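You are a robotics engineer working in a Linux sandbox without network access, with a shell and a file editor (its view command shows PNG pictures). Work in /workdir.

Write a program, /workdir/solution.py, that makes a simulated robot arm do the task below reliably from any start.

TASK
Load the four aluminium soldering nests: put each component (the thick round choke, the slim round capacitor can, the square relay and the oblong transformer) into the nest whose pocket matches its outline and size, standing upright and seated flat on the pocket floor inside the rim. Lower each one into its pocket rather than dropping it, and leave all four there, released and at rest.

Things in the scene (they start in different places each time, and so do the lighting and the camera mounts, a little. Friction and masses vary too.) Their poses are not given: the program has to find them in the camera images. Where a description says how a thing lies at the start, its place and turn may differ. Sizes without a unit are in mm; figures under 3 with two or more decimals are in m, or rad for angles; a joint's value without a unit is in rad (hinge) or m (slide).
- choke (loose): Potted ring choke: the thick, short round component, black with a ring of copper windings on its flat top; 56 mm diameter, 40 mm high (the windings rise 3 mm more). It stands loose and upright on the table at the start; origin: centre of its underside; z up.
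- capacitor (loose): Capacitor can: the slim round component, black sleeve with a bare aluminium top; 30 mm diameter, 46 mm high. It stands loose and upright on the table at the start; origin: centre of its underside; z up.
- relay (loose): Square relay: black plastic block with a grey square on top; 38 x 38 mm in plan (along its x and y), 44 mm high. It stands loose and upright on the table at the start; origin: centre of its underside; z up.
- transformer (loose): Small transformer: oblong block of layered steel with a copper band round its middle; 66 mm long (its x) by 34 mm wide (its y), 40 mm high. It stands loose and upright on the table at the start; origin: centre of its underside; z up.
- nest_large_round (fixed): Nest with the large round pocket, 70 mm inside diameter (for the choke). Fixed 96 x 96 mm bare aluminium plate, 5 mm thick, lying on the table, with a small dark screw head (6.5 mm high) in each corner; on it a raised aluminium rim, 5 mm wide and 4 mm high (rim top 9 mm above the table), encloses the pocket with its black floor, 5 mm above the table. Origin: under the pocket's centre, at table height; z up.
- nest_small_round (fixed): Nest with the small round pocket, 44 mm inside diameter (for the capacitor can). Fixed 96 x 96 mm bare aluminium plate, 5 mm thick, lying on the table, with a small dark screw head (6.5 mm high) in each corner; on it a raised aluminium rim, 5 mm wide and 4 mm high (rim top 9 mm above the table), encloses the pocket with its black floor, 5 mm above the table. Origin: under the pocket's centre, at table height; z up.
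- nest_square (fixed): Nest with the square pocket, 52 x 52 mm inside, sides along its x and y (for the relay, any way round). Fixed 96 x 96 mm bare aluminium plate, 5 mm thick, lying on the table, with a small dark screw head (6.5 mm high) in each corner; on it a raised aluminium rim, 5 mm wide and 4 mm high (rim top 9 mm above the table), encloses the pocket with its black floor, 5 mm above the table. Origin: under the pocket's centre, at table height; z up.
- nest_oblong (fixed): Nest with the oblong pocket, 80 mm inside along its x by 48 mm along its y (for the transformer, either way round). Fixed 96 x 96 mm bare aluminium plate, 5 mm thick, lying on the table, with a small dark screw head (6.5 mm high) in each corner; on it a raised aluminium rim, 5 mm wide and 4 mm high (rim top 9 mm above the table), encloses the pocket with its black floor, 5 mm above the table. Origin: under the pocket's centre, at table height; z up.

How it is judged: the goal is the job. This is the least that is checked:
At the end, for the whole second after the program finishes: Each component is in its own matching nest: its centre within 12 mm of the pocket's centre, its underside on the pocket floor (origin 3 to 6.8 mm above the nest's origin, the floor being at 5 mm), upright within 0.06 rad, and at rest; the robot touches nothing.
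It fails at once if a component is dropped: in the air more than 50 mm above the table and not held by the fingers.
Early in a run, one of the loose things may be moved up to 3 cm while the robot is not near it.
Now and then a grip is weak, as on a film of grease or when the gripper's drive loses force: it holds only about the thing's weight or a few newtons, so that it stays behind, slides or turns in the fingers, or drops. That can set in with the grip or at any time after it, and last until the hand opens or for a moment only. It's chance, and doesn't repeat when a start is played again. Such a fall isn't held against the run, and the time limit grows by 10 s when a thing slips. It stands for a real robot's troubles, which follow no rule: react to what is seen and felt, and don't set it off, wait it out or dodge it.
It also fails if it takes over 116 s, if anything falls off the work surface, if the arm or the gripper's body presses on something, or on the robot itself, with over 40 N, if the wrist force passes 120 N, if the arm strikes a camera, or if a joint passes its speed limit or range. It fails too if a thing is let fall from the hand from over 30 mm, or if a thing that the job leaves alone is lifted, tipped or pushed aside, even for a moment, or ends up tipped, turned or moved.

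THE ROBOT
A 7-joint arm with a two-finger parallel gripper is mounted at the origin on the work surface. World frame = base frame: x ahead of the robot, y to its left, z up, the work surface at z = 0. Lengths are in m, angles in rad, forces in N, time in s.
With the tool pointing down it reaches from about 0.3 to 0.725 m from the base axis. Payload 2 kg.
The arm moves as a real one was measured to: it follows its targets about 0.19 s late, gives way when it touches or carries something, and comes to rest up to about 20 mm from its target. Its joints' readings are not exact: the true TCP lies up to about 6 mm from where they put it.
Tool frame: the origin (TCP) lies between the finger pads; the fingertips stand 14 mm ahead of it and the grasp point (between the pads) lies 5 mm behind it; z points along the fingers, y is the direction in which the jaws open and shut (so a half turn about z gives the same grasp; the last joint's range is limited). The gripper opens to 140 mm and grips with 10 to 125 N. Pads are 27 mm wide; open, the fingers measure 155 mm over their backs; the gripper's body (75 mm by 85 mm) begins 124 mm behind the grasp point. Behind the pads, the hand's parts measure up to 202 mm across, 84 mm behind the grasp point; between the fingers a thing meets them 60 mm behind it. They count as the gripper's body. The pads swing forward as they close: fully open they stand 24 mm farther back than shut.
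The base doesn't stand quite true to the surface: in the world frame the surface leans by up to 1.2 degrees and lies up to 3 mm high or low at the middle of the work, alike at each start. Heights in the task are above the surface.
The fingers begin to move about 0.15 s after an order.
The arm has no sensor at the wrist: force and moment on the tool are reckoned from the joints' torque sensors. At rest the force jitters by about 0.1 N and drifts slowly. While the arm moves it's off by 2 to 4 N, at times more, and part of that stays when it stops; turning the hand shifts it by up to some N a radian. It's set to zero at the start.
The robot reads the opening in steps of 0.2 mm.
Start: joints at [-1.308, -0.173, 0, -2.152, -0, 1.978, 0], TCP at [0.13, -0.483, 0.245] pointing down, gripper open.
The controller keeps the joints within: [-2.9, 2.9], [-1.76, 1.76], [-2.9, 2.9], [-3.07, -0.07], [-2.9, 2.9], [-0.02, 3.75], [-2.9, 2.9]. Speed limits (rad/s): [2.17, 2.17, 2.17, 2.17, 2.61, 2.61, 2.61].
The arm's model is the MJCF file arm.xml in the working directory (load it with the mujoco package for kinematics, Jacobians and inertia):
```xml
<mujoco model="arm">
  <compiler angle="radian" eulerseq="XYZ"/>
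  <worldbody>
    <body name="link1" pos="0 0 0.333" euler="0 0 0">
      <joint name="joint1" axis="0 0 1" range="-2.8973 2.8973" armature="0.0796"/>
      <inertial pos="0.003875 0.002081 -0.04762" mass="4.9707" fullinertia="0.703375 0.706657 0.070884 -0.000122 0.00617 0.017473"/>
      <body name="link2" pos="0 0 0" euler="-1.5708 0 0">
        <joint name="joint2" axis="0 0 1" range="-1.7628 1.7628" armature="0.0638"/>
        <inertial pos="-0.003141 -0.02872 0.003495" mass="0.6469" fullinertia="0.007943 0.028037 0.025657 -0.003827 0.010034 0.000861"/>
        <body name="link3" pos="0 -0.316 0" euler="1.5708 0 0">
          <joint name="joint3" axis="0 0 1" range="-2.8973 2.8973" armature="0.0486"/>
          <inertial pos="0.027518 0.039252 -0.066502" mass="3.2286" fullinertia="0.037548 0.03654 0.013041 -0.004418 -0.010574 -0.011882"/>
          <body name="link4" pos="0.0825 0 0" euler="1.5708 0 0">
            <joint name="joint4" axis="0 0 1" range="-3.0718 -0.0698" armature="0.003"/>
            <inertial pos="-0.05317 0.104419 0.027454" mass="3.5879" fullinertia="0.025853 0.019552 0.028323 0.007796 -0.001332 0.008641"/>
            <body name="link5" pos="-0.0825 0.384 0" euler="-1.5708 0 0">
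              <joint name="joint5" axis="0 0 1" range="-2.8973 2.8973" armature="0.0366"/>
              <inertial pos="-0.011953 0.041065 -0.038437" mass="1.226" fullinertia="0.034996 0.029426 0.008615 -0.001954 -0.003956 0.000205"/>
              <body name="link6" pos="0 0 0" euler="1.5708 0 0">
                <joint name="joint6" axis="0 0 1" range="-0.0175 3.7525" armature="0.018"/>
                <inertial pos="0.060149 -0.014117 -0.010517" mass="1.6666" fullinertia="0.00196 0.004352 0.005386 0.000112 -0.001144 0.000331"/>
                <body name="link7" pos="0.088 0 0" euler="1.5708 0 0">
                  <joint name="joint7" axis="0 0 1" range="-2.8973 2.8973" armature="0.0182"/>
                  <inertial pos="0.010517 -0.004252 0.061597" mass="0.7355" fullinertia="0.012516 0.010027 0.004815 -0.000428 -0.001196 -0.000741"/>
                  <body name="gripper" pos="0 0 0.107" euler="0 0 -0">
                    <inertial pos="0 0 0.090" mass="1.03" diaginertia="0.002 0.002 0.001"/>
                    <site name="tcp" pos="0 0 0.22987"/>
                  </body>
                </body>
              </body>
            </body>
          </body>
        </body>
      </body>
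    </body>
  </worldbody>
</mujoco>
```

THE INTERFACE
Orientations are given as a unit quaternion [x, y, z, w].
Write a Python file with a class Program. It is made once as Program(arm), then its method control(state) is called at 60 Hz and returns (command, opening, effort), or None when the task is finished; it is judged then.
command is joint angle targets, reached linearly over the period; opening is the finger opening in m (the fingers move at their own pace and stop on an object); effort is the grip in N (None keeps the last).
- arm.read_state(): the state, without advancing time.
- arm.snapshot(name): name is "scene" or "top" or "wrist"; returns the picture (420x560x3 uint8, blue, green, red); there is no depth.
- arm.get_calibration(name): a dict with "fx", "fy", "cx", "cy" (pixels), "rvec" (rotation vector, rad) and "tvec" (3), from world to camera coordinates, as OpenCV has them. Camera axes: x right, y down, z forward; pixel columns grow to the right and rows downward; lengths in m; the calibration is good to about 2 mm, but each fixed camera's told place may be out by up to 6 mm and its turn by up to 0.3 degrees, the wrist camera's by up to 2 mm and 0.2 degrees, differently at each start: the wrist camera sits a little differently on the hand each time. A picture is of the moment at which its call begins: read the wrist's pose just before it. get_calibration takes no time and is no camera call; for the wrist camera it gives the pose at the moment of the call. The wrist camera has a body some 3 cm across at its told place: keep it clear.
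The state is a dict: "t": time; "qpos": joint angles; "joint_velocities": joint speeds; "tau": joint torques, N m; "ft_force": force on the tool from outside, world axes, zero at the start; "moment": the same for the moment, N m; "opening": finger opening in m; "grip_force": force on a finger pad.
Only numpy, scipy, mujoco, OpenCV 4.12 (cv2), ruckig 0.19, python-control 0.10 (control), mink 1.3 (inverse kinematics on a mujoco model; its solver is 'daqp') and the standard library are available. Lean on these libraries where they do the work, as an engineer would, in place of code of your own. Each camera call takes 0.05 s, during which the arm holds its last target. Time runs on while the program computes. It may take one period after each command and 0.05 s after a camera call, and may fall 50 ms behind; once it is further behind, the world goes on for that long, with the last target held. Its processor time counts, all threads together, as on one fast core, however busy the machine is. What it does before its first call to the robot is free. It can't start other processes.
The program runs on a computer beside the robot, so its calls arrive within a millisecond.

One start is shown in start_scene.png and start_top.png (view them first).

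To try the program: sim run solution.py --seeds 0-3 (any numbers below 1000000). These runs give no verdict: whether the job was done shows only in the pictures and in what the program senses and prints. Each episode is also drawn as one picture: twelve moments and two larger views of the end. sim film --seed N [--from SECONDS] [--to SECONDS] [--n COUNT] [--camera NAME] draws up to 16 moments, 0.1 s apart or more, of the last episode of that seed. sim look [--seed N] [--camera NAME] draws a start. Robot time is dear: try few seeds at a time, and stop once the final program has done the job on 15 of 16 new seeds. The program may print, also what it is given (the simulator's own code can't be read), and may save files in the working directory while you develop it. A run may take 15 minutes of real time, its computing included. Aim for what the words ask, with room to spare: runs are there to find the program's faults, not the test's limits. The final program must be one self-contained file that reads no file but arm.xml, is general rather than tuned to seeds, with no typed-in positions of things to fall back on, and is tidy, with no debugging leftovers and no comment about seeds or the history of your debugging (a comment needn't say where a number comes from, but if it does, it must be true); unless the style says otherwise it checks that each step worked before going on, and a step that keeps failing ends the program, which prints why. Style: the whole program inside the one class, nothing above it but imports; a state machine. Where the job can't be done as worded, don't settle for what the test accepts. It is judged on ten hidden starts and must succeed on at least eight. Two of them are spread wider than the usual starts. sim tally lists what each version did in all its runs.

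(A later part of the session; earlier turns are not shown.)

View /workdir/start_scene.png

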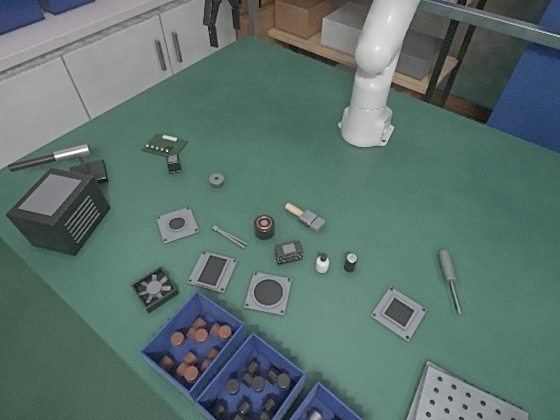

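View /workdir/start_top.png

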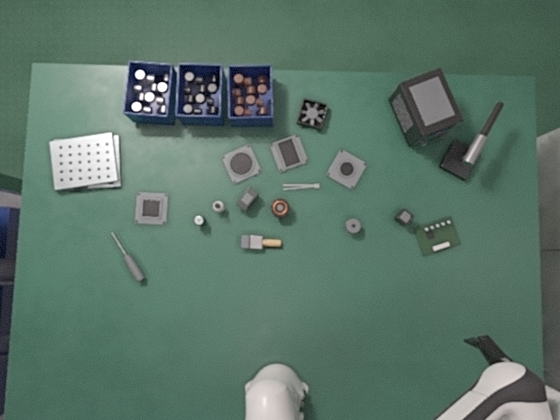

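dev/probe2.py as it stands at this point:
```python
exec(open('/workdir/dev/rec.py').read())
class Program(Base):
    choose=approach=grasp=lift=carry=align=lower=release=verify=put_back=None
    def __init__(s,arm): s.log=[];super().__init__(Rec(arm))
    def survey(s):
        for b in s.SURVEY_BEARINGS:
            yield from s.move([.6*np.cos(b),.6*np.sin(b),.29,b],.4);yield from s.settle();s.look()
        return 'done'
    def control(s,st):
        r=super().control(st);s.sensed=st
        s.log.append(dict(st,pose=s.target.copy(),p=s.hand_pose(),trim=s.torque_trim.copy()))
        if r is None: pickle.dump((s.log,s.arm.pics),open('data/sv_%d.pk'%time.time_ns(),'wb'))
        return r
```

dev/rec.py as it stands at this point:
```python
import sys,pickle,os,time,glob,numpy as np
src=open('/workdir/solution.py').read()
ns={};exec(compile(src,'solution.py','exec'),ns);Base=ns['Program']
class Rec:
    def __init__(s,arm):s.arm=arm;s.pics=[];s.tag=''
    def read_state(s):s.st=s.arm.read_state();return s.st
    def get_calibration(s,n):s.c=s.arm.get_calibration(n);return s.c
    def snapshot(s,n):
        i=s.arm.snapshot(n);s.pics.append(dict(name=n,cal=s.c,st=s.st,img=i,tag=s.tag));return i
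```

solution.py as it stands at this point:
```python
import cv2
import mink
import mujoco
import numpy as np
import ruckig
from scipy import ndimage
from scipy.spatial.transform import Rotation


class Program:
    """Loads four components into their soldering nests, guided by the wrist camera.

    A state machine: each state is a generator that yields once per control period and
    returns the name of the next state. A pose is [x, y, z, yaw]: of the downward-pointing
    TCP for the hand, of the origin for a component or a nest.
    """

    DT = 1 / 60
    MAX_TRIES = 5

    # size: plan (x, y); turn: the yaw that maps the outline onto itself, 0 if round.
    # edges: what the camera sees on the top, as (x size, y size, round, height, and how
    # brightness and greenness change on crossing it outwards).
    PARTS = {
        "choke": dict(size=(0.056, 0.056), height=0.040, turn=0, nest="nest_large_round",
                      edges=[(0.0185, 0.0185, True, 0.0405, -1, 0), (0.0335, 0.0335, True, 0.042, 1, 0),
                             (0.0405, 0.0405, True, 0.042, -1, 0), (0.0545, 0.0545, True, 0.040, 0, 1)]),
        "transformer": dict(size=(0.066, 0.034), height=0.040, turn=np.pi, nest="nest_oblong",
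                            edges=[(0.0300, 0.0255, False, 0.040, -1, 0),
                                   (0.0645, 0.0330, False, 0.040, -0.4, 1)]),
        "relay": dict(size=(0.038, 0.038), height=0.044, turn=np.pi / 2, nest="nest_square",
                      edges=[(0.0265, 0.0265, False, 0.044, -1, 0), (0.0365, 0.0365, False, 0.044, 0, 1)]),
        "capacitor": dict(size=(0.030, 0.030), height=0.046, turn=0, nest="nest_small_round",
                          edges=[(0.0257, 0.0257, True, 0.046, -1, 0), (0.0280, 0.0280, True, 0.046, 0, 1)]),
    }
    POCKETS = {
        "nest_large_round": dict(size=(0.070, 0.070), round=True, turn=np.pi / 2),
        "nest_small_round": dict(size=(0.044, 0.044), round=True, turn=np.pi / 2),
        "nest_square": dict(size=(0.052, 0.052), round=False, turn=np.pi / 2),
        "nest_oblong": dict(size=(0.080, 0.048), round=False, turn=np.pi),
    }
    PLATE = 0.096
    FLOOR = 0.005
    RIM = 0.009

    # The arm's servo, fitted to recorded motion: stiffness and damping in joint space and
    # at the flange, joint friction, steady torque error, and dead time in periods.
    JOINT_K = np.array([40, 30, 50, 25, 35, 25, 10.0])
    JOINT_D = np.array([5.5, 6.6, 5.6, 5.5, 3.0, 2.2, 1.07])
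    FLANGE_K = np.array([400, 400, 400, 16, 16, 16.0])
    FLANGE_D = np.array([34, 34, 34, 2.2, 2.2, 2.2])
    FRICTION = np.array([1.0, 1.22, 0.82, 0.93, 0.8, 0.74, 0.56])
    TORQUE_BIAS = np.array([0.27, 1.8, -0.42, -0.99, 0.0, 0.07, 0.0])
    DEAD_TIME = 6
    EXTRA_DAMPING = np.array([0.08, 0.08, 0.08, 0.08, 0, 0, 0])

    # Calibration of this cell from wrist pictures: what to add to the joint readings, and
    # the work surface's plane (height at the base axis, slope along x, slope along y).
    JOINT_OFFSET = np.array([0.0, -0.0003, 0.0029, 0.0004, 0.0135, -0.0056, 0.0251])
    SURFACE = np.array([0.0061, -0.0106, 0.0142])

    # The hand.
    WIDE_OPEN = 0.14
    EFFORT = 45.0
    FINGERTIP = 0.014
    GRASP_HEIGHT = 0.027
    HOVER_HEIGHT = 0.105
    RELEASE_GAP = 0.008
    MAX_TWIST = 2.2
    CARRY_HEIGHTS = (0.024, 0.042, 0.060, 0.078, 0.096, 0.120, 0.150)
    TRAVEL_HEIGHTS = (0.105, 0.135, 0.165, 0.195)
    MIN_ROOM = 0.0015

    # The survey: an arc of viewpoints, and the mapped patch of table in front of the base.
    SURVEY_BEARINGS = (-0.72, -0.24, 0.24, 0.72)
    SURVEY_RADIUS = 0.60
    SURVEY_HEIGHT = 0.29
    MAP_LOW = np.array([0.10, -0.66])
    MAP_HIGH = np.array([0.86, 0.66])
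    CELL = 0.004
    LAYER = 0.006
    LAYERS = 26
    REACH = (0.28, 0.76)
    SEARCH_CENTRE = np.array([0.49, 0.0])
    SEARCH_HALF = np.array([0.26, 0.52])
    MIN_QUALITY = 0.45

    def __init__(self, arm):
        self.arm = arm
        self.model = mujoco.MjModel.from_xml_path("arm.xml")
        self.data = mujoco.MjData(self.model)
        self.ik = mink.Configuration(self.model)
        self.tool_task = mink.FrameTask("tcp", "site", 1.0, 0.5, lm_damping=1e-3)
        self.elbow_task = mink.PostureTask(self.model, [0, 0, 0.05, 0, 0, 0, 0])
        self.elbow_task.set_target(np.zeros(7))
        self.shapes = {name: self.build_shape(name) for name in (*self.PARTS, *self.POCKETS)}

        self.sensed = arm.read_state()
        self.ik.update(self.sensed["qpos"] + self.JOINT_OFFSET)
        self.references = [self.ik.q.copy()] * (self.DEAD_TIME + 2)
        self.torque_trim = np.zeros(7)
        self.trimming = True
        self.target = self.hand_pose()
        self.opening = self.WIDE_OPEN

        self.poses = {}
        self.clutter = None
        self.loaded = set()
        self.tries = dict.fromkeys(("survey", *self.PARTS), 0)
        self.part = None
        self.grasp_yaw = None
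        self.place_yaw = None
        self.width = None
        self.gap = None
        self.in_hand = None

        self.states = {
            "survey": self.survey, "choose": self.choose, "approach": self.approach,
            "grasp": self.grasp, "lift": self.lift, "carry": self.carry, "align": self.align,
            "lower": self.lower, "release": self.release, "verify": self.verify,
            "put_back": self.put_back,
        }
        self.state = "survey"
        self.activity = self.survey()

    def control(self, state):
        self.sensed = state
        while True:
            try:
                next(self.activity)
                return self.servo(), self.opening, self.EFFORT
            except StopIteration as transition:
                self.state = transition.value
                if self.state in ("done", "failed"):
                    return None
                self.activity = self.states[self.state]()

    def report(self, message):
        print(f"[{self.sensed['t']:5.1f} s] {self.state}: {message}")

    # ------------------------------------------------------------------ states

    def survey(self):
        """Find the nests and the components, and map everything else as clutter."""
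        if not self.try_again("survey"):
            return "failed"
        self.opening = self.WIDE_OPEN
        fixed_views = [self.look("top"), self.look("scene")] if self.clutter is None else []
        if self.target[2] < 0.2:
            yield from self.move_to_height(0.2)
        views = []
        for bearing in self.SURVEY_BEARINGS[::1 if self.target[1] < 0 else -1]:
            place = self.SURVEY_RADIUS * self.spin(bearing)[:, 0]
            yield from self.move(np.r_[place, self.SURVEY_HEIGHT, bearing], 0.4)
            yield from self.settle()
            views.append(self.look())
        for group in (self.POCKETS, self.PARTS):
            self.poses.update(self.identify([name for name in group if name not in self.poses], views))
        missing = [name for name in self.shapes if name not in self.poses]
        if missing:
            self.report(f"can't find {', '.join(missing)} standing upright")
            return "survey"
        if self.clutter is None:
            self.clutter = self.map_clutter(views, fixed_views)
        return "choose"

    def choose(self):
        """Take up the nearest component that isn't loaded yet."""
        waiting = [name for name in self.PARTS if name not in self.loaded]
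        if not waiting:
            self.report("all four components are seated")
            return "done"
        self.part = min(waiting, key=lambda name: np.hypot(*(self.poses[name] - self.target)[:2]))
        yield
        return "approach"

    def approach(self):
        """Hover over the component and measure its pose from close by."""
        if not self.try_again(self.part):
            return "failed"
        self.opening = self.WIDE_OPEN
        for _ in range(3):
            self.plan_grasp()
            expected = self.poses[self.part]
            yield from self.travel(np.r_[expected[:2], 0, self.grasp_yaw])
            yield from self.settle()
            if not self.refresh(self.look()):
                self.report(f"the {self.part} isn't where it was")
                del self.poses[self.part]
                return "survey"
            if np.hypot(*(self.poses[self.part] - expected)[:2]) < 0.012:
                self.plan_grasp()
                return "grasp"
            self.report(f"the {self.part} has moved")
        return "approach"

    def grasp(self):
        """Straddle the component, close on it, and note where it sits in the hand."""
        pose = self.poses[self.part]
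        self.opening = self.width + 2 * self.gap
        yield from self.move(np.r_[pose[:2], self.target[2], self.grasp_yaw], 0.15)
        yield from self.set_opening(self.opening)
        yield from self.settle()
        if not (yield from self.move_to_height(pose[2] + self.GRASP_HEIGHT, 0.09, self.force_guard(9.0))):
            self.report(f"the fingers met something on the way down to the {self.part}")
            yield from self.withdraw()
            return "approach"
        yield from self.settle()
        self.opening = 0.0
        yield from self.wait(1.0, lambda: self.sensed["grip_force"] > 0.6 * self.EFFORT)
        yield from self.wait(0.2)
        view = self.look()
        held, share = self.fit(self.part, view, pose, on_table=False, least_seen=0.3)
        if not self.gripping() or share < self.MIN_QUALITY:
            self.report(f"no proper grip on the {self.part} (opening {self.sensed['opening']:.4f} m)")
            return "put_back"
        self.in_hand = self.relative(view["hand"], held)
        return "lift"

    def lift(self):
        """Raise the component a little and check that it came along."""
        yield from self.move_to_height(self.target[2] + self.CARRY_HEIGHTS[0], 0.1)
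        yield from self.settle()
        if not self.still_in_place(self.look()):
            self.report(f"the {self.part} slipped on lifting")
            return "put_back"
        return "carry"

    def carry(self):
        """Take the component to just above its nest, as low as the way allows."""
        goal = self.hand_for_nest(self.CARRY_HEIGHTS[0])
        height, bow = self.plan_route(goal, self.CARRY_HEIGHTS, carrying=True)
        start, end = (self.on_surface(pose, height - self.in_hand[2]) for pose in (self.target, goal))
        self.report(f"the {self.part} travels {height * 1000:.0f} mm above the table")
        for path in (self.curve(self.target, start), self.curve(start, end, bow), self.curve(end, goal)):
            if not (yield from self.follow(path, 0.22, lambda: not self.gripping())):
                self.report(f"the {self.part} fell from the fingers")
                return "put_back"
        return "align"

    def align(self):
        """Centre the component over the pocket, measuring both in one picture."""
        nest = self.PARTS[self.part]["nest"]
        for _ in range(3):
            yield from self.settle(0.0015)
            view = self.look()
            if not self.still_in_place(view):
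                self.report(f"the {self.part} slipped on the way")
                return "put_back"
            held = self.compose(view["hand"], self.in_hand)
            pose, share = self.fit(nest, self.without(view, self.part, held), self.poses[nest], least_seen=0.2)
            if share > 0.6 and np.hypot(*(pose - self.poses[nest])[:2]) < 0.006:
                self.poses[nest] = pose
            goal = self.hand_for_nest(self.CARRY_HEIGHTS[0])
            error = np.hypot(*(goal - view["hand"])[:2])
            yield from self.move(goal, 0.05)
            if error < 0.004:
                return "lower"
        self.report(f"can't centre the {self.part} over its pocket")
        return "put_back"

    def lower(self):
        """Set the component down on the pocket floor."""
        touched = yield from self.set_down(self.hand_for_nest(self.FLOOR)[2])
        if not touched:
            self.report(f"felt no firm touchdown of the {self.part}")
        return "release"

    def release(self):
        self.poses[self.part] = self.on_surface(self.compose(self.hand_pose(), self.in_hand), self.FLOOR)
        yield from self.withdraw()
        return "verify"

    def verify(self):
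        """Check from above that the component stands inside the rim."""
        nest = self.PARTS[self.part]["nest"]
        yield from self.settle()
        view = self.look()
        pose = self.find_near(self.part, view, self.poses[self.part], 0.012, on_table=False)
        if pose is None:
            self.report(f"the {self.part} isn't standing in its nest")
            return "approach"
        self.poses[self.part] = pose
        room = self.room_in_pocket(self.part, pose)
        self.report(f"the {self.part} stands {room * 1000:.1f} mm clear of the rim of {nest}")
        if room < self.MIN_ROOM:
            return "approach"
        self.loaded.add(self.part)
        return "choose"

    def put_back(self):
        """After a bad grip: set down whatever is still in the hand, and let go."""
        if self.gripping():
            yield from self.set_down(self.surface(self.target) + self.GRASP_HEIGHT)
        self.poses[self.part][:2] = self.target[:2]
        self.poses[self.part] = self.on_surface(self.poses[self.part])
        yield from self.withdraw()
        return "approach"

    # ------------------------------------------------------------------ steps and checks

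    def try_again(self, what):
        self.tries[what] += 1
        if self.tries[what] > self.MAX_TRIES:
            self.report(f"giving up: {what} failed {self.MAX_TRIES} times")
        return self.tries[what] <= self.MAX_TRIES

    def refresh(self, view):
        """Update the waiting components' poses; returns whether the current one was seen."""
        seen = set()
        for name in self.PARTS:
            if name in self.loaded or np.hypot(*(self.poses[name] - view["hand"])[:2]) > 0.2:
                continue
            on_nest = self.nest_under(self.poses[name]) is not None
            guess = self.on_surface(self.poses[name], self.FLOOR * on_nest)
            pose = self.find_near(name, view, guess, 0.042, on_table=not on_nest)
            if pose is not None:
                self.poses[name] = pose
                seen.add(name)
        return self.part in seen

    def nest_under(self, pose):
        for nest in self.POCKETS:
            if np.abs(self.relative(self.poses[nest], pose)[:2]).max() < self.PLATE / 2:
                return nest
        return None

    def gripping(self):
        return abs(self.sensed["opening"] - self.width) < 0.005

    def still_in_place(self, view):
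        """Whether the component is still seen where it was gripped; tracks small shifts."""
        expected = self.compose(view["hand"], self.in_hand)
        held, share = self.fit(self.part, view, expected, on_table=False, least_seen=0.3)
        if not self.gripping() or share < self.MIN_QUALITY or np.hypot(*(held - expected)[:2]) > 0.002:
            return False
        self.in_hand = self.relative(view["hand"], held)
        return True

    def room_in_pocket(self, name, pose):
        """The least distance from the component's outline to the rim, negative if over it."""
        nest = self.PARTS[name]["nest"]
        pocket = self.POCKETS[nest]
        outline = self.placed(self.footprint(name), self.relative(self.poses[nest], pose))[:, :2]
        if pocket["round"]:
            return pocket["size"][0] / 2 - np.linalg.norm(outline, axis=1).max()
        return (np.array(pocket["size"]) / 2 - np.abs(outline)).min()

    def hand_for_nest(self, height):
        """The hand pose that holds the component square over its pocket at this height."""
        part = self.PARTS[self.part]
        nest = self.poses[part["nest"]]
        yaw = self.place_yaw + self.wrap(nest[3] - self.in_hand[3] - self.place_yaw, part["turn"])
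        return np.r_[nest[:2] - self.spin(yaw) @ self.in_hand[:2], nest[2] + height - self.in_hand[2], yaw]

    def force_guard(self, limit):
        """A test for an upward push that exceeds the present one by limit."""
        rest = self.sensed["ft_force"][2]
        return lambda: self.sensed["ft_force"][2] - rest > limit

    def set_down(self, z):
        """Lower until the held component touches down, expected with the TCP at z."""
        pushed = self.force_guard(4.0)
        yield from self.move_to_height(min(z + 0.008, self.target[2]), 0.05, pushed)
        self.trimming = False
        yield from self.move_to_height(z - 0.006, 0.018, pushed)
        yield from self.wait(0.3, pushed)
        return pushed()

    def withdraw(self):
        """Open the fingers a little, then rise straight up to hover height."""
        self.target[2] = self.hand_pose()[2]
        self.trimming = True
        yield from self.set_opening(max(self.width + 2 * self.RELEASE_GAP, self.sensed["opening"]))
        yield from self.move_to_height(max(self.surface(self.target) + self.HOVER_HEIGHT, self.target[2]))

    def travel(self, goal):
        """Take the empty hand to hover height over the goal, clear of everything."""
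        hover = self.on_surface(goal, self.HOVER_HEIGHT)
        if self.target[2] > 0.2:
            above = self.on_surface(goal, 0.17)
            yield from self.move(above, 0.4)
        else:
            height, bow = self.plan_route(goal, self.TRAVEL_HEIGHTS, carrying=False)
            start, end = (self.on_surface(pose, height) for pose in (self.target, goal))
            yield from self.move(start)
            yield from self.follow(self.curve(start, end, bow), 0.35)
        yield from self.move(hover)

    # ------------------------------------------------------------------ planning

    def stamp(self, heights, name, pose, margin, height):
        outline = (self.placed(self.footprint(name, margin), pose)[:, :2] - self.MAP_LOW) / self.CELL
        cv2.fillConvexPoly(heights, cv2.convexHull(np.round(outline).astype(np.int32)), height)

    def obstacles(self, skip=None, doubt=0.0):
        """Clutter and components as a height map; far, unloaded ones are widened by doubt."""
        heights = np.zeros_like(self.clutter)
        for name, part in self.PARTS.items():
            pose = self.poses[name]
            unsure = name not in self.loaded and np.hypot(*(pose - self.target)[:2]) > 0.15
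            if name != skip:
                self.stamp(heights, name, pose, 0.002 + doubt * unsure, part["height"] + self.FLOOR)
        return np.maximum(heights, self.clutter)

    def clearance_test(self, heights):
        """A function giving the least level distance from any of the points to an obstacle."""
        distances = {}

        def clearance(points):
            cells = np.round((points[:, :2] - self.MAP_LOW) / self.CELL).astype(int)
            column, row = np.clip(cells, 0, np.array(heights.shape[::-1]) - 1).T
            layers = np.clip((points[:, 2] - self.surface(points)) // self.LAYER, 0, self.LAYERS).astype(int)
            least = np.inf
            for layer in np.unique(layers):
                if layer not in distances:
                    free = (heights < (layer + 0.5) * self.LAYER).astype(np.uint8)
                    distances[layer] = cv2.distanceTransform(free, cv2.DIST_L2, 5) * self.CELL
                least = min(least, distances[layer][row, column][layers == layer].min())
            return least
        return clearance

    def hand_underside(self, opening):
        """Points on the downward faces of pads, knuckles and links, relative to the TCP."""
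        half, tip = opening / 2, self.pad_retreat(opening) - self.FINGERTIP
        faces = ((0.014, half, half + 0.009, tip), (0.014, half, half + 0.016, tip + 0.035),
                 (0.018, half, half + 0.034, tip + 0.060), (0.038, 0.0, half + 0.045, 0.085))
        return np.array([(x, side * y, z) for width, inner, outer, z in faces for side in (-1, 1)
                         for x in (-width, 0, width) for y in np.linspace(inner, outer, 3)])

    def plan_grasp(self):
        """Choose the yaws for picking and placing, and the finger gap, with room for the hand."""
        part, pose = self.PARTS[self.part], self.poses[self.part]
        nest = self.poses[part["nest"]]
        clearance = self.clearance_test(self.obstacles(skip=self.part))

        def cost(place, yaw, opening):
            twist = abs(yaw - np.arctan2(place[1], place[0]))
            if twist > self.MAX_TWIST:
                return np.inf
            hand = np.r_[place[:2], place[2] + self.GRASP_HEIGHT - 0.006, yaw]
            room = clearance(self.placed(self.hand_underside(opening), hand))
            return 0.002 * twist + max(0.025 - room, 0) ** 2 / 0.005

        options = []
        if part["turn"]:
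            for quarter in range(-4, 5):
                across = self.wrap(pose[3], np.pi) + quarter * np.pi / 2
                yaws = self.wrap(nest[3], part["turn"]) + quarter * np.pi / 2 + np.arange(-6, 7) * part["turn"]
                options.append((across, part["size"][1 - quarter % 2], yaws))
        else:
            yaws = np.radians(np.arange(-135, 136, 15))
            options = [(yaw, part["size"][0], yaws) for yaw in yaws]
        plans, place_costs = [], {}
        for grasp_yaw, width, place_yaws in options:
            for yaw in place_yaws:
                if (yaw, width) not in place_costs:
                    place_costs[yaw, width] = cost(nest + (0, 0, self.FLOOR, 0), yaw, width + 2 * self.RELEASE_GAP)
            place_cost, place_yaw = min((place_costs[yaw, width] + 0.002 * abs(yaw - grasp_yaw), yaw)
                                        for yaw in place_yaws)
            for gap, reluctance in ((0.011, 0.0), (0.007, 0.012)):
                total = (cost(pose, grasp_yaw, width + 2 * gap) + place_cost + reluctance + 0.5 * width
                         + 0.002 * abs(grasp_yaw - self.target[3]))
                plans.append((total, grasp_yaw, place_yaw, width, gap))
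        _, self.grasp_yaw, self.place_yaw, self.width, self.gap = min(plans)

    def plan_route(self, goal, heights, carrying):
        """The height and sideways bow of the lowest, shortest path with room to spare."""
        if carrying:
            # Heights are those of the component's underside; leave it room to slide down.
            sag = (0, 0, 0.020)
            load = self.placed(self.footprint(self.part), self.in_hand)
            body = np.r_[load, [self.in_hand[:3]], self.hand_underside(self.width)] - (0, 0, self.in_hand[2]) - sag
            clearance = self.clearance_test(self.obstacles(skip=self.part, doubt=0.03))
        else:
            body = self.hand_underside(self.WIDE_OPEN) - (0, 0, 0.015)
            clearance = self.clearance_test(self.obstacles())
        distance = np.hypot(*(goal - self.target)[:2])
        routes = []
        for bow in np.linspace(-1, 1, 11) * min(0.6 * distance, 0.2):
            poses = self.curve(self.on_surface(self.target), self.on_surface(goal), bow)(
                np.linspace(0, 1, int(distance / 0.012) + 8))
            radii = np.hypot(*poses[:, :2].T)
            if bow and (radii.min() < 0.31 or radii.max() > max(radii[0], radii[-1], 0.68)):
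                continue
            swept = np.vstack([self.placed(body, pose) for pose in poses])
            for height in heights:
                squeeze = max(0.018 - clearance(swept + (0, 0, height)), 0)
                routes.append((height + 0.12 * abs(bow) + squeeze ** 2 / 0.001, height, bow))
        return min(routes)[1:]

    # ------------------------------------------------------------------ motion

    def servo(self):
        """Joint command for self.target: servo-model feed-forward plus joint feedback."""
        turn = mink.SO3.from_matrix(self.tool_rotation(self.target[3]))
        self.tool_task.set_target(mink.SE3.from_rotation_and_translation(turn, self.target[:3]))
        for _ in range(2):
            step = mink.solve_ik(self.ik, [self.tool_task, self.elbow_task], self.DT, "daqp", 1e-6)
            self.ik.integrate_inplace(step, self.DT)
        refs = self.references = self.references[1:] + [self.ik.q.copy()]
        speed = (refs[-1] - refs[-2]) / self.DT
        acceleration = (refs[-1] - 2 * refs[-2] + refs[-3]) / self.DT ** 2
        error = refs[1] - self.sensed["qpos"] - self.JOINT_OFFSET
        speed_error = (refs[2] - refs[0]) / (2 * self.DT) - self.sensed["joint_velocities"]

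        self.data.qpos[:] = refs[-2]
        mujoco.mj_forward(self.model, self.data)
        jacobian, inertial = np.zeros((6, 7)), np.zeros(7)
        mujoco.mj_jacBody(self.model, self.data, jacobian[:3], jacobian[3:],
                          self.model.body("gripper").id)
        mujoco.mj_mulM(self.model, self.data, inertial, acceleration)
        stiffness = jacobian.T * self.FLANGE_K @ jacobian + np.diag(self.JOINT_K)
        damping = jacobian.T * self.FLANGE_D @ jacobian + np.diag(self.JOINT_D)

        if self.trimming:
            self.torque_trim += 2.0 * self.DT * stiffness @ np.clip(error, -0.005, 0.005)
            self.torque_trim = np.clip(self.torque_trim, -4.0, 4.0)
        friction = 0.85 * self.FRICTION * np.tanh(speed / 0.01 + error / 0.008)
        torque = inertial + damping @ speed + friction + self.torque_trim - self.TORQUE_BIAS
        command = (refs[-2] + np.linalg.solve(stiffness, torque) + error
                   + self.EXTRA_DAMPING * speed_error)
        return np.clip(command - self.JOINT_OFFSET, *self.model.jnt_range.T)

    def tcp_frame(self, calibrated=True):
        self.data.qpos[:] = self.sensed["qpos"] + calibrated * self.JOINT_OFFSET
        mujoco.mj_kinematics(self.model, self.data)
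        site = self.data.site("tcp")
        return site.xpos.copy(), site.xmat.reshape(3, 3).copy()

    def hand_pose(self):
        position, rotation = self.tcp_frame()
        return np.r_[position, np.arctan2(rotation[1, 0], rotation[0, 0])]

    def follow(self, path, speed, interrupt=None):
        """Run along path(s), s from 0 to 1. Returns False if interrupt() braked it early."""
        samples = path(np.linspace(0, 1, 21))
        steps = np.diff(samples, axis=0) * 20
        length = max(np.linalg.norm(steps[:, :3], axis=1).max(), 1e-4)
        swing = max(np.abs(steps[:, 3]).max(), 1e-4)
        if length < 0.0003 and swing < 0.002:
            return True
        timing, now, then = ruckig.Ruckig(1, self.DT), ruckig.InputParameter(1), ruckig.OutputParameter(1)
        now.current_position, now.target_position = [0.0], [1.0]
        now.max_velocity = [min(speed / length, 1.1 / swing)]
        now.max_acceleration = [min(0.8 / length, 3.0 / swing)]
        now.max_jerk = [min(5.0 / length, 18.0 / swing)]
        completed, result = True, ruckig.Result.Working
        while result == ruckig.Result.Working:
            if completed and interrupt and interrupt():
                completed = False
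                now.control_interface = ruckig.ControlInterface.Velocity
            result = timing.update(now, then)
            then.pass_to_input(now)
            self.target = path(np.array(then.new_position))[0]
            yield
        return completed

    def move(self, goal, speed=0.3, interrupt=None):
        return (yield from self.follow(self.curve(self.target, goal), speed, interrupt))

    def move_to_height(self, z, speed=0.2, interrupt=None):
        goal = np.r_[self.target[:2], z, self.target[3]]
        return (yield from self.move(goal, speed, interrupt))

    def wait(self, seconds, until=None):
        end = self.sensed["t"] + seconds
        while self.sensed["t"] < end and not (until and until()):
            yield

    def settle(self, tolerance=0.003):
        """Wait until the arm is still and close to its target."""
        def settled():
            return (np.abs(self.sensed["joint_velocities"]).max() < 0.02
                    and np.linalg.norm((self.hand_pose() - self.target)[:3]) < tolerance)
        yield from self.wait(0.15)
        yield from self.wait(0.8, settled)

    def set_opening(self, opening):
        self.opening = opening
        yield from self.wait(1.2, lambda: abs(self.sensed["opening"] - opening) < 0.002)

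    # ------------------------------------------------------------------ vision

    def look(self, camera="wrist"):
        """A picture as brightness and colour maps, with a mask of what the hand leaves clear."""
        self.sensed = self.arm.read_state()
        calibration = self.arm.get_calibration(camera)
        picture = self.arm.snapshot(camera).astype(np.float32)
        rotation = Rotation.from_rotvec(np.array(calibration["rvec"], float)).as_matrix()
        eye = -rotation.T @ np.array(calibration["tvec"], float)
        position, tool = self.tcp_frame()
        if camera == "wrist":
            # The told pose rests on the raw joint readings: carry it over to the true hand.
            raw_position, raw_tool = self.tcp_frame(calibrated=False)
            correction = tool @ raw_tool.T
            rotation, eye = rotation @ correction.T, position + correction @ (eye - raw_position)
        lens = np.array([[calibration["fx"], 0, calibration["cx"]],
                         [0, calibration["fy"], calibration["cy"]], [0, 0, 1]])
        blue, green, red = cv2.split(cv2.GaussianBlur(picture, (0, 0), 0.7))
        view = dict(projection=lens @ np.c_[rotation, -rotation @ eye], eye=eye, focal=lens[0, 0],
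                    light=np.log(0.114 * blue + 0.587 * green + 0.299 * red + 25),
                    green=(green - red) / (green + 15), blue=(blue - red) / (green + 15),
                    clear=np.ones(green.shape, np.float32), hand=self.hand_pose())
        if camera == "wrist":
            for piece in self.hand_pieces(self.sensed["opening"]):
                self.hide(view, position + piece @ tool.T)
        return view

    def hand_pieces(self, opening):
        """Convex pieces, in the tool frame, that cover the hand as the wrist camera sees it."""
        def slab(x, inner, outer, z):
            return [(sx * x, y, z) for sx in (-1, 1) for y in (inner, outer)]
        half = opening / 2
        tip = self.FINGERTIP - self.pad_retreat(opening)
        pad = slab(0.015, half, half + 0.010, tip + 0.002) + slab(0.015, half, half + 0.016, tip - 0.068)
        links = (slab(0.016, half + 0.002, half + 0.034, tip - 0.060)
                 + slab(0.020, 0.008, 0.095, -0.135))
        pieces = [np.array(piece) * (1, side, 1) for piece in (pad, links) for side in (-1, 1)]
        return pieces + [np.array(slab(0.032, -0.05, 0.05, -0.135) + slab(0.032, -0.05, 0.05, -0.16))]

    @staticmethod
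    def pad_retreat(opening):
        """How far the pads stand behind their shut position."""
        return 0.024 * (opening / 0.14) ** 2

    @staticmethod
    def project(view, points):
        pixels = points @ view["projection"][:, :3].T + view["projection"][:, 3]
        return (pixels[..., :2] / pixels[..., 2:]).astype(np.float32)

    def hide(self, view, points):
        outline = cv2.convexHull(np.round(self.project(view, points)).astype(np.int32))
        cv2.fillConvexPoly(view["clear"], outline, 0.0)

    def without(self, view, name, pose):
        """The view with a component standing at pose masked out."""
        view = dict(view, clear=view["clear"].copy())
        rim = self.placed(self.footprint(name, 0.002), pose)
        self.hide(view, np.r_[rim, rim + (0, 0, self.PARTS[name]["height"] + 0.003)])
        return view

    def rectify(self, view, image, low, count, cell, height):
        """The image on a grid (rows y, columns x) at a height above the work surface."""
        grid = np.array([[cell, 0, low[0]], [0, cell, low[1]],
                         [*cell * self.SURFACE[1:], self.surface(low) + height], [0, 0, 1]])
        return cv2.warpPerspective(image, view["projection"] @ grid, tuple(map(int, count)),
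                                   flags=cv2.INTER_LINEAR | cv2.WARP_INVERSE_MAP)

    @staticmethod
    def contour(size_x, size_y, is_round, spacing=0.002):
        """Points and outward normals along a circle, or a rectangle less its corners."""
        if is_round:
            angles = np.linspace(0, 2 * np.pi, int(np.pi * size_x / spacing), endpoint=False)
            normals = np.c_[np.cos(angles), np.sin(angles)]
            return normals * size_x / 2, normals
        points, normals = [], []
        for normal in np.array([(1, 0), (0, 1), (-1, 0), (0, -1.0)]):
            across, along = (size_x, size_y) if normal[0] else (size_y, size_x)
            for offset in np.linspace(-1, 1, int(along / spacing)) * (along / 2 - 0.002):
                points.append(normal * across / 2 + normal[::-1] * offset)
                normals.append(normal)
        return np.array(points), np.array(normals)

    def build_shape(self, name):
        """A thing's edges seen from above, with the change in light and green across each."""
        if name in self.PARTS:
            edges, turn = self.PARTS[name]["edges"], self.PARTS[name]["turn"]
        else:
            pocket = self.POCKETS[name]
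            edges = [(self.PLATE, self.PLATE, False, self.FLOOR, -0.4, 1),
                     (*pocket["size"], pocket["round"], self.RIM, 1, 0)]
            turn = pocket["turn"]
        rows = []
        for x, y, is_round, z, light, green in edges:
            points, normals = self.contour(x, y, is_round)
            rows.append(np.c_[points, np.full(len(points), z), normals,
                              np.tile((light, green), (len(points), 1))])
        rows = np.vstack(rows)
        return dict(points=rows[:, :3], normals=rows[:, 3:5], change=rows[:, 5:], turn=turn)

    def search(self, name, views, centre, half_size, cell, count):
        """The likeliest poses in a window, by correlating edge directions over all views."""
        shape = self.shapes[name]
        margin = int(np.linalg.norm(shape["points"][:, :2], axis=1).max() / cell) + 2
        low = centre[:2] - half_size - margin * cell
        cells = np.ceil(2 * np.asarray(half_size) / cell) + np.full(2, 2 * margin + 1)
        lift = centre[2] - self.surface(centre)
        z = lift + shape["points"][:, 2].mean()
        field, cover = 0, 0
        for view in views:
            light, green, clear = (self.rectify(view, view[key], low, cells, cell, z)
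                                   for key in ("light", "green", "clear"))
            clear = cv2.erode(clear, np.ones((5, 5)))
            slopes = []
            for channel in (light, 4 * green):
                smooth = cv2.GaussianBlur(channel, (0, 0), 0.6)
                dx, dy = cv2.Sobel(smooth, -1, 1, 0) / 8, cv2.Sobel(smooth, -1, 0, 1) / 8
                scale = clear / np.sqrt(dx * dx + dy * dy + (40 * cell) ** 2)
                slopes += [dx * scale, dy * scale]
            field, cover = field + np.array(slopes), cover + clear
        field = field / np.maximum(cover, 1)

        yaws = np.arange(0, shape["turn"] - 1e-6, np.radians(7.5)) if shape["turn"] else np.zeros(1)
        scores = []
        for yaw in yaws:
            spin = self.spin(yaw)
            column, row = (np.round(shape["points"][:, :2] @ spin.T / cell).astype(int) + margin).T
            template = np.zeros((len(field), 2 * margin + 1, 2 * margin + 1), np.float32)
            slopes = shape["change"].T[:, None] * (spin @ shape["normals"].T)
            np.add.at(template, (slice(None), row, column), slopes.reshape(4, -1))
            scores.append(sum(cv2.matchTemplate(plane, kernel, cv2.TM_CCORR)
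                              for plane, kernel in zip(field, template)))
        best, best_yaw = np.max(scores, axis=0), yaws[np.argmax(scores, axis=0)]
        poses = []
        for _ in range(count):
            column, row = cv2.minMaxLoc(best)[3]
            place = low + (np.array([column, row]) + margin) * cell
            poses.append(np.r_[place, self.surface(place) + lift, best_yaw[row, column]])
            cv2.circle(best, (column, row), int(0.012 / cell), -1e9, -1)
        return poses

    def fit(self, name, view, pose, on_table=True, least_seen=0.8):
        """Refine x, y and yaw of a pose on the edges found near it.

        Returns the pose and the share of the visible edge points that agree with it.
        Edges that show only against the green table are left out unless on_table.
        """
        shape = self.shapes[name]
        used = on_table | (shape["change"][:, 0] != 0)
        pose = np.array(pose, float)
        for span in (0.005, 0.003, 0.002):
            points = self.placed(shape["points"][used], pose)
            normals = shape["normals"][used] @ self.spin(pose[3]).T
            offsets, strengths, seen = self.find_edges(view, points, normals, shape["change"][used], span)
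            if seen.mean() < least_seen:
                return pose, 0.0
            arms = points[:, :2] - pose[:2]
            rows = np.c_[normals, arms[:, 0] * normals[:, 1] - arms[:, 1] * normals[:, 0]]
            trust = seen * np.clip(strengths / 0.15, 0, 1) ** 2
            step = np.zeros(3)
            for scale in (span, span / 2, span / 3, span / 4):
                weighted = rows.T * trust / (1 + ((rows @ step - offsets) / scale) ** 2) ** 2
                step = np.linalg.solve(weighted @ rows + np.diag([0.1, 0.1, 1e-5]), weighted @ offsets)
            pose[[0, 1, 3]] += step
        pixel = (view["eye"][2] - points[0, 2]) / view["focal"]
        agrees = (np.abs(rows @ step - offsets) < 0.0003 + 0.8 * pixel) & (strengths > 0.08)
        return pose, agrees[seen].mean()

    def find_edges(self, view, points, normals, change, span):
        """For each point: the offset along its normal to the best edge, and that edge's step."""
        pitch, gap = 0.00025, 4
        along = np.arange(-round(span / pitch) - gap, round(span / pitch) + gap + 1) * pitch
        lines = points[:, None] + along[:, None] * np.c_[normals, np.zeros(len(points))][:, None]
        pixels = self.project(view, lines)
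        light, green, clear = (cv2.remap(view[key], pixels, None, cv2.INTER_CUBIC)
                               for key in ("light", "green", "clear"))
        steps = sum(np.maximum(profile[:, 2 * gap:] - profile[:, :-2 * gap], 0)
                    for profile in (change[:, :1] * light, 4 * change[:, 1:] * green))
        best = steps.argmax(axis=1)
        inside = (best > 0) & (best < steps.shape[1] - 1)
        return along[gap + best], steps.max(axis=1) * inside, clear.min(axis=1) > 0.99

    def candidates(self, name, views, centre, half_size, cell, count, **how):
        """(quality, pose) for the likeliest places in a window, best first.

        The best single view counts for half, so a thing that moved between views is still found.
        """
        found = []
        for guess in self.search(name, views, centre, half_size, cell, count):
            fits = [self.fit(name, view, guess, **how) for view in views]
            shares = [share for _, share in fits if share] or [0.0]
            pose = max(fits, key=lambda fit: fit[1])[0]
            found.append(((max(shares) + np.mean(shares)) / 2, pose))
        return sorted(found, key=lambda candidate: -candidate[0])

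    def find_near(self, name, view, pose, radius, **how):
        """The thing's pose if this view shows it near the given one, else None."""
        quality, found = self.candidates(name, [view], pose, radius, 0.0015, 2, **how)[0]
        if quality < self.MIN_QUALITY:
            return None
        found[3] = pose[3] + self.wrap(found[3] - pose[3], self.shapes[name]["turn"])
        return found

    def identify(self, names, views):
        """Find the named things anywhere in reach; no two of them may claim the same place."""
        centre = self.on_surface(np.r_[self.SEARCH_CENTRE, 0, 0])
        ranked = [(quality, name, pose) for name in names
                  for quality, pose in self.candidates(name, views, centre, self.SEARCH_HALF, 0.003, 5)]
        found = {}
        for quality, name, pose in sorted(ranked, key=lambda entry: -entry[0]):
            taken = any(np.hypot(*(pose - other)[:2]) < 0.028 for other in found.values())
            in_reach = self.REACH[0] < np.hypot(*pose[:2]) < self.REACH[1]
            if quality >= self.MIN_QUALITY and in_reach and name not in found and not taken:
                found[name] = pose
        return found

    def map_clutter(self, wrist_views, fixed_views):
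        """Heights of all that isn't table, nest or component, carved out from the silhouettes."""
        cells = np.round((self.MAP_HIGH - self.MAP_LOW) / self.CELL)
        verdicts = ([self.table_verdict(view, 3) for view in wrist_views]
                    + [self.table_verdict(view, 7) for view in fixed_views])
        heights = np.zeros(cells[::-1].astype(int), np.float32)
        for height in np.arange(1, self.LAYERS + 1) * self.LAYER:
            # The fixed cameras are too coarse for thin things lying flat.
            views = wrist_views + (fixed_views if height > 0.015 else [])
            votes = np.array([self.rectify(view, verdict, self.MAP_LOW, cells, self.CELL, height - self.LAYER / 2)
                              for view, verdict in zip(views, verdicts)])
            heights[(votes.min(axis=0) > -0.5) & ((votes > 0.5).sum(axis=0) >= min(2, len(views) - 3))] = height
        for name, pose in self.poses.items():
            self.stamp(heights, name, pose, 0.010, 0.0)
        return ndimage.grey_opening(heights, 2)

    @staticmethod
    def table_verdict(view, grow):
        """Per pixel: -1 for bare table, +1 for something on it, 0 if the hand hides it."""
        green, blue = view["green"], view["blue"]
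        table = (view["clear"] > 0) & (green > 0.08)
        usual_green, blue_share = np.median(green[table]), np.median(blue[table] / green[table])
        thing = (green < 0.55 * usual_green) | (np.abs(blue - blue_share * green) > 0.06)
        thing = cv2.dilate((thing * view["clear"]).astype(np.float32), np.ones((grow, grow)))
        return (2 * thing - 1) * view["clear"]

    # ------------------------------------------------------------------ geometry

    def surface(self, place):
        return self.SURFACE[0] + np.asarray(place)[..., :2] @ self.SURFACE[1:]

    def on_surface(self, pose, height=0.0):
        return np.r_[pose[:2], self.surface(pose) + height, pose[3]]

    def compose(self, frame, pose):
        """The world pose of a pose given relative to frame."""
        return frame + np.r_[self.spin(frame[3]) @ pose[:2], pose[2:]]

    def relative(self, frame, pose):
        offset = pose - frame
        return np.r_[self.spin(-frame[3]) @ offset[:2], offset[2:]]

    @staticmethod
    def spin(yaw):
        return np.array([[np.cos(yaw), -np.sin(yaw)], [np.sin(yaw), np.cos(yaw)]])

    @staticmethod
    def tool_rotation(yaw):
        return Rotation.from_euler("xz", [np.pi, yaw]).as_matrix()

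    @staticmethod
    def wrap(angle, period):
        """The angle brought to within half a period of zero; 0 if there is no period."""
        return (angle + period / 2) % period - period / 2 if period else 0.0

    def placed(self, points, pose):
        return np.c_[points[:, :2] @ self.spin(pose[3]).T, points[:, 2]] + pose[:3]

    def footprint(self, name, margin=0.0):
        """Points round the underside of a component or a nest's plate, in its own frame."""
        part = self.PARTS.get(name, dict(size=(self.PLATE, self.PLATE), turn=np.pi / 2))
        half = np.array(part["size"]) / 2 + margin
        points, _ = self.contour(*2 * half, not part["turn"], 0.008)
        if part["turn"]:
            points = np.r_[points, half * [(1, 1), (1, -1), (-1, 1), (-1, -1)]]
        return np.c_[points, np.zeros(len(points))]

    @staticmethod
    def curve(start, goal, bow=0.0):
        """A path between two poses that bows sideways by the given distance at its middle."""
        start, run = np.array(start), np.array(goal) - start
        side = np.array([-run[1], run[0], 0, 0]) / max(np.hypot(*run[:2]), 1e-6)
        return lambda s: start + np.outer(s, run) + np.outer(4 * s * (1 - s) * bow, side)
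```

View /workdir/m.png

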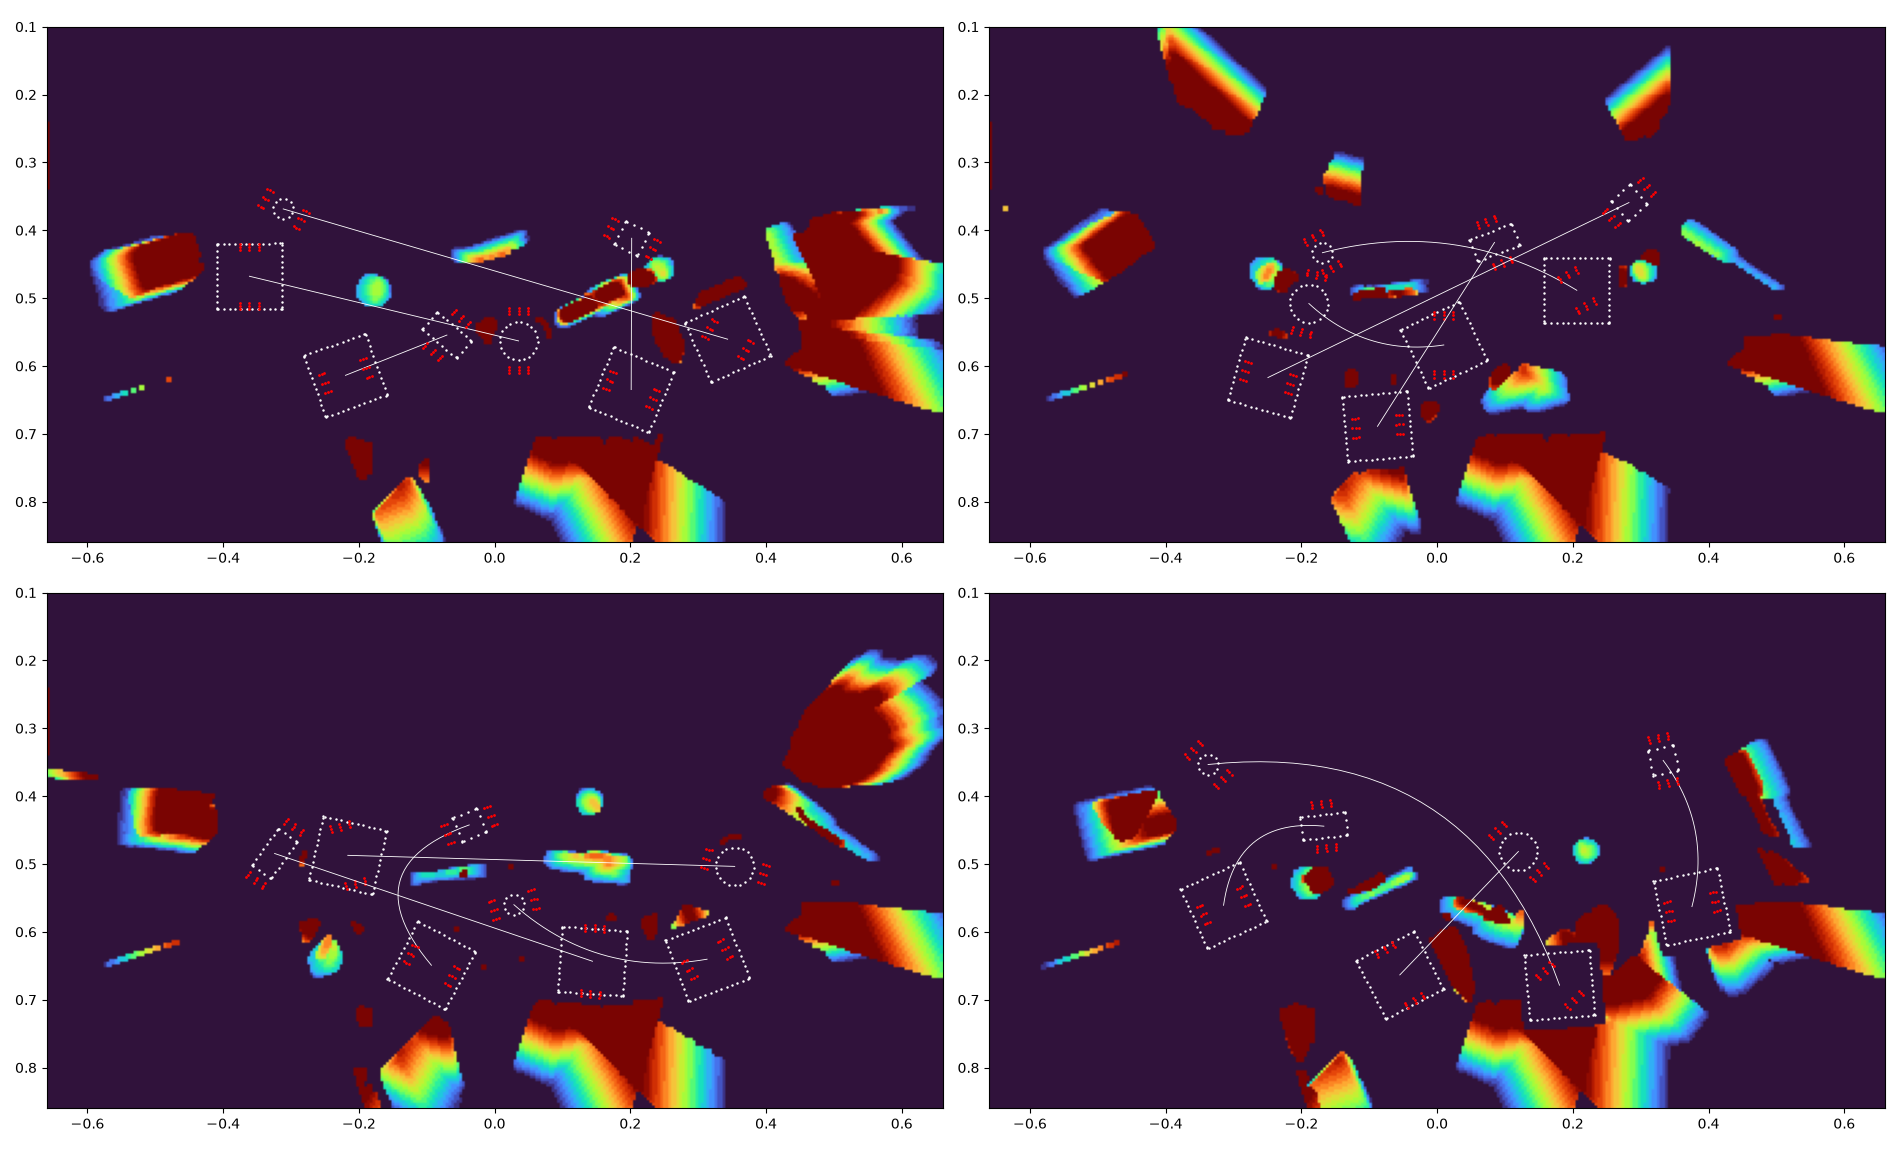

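```bash
cd /workdir; cat > dev/ed.py <<'E'
s=open('/workdir/solution.py').read()
def rep(a,b,n=1):
    global s
    assert s.count(a)==n,(a,s.count(a)); s=s.replace(a,b)
def between(a,b,new):
    global s
    i=s.index(a);j=s.index(b,i);s=s[:i]+new+s[j:]
def save(): open('/workdir/solution.py','w').write(s)
E
python - <<'E'
exec(open('dev/ed.py').read())
rep('''                squeeze = max(0.018 - clearance(swept + (0, 0, height)), 0)
                routes.append((height + 0.12 * abs(bow) + squeeze ** 2 / 0.001, height, bow))
''','''                room = clearance(swept + (0, 0, height))
                cost = height + max(0.018 - room, 0) ** 2 / 0.001 if room > 0.006 else 1 - height
                routes.append((cost + 0.12 * abs(bow), height, bow))
''')
save()
E
cat > dev/mk.py <<'E'
# builds run.py = solution + recorder
s=open('/workdir/solution.py').read().replace('class Program:','class Base:')
r=open('/workdir/dev/rec.py').read().split('class Rec:')[1]
open('/workdir/run.py','w').write('import pickle,time\n'+s+'\nclass Rec:'+r+'''
class Program(Base):
    def __init__(s,arm): s.log=[];s.msgs=[];s.n=0;super().__init__(Rec(arm));s.fn='data/r_%d.pk'%(time.time_ns()//1000%10**10);print(s.fn)
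    def look(s,*a):
        s.arm.tag=dict(state=s.state,part=s.part,poses={k:v.copy() for k,v in s.poses.items()},in_hand=s.in_hand);return super().look(*a)
    def control(s,st):
        try: r=super().control(st)
        except Exception:
            pickle.dump((s.log,s.arm.pics),open(s.fn,'wb'));raise
        s.log.append(dict(st,pose=s.target.copy(),p=s.hand_pose(),trim=s.torque_trim.copy(),state=s.state,part=s.part))
        if r is None or len(s.arm.pics)>s.n+5:
            s.n=len(s.arm.pics);pickle.dump((s.log,s.arm.pics),open(s.fn,'wb'))
        return r
''')
E
python dev/mk.py; sim run run.py --seeds 2
```

```text
seed 2: ran (63.77 s, 1.35 s of it while the program computed)
  peaks (forces smoothed over 0.04 s; joint_speed as a share of its limit): {'wrist_N': 15.8, 'joint_speed': 0.41}
  printed:
    data/r_3809874146.pk
    [ 13.0 s] carry: the relay travels 150 mm above the table
    [ 16.7 s] align: the relay slipped on the way
    [ 22.1 s] carry: the relay travels 24 mm above the table
    [ 26.2 s] verify: the relay stands 5.7 mm clear of the rim of nest_square
    [ 30.7 s] carry: the choke travels 78 mm above the table
    [ 36.5 s] lower: felt no firm touchdown of the choke
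    [ 37.6 s] verify: the choke stands 6.1 mm clear of the rim of nest_large_round
    [ 42.0 s] carry: the capacitor travels 150 mm above the table
    [ 49.5 s] lower: felt no firm touchdown of the capacitor
    [ 50.7 s] verify: the capacitor stands 6.1 mm clear of the rim of nest_small_round
    [ 57.3 s] carry: the transformer travels 24 mm above the table
    [ 60.8 s] lower: felt no firm touchdown of the transformer
    [ 62.0 s] verify: the transformer stands 4.8 mm clear of the rim of nest_oblong
    [ 62.0 s] choose: all four components are seated
seed 2 drawn, picture: /workdir/pics/film_7_2.png
1 run
```

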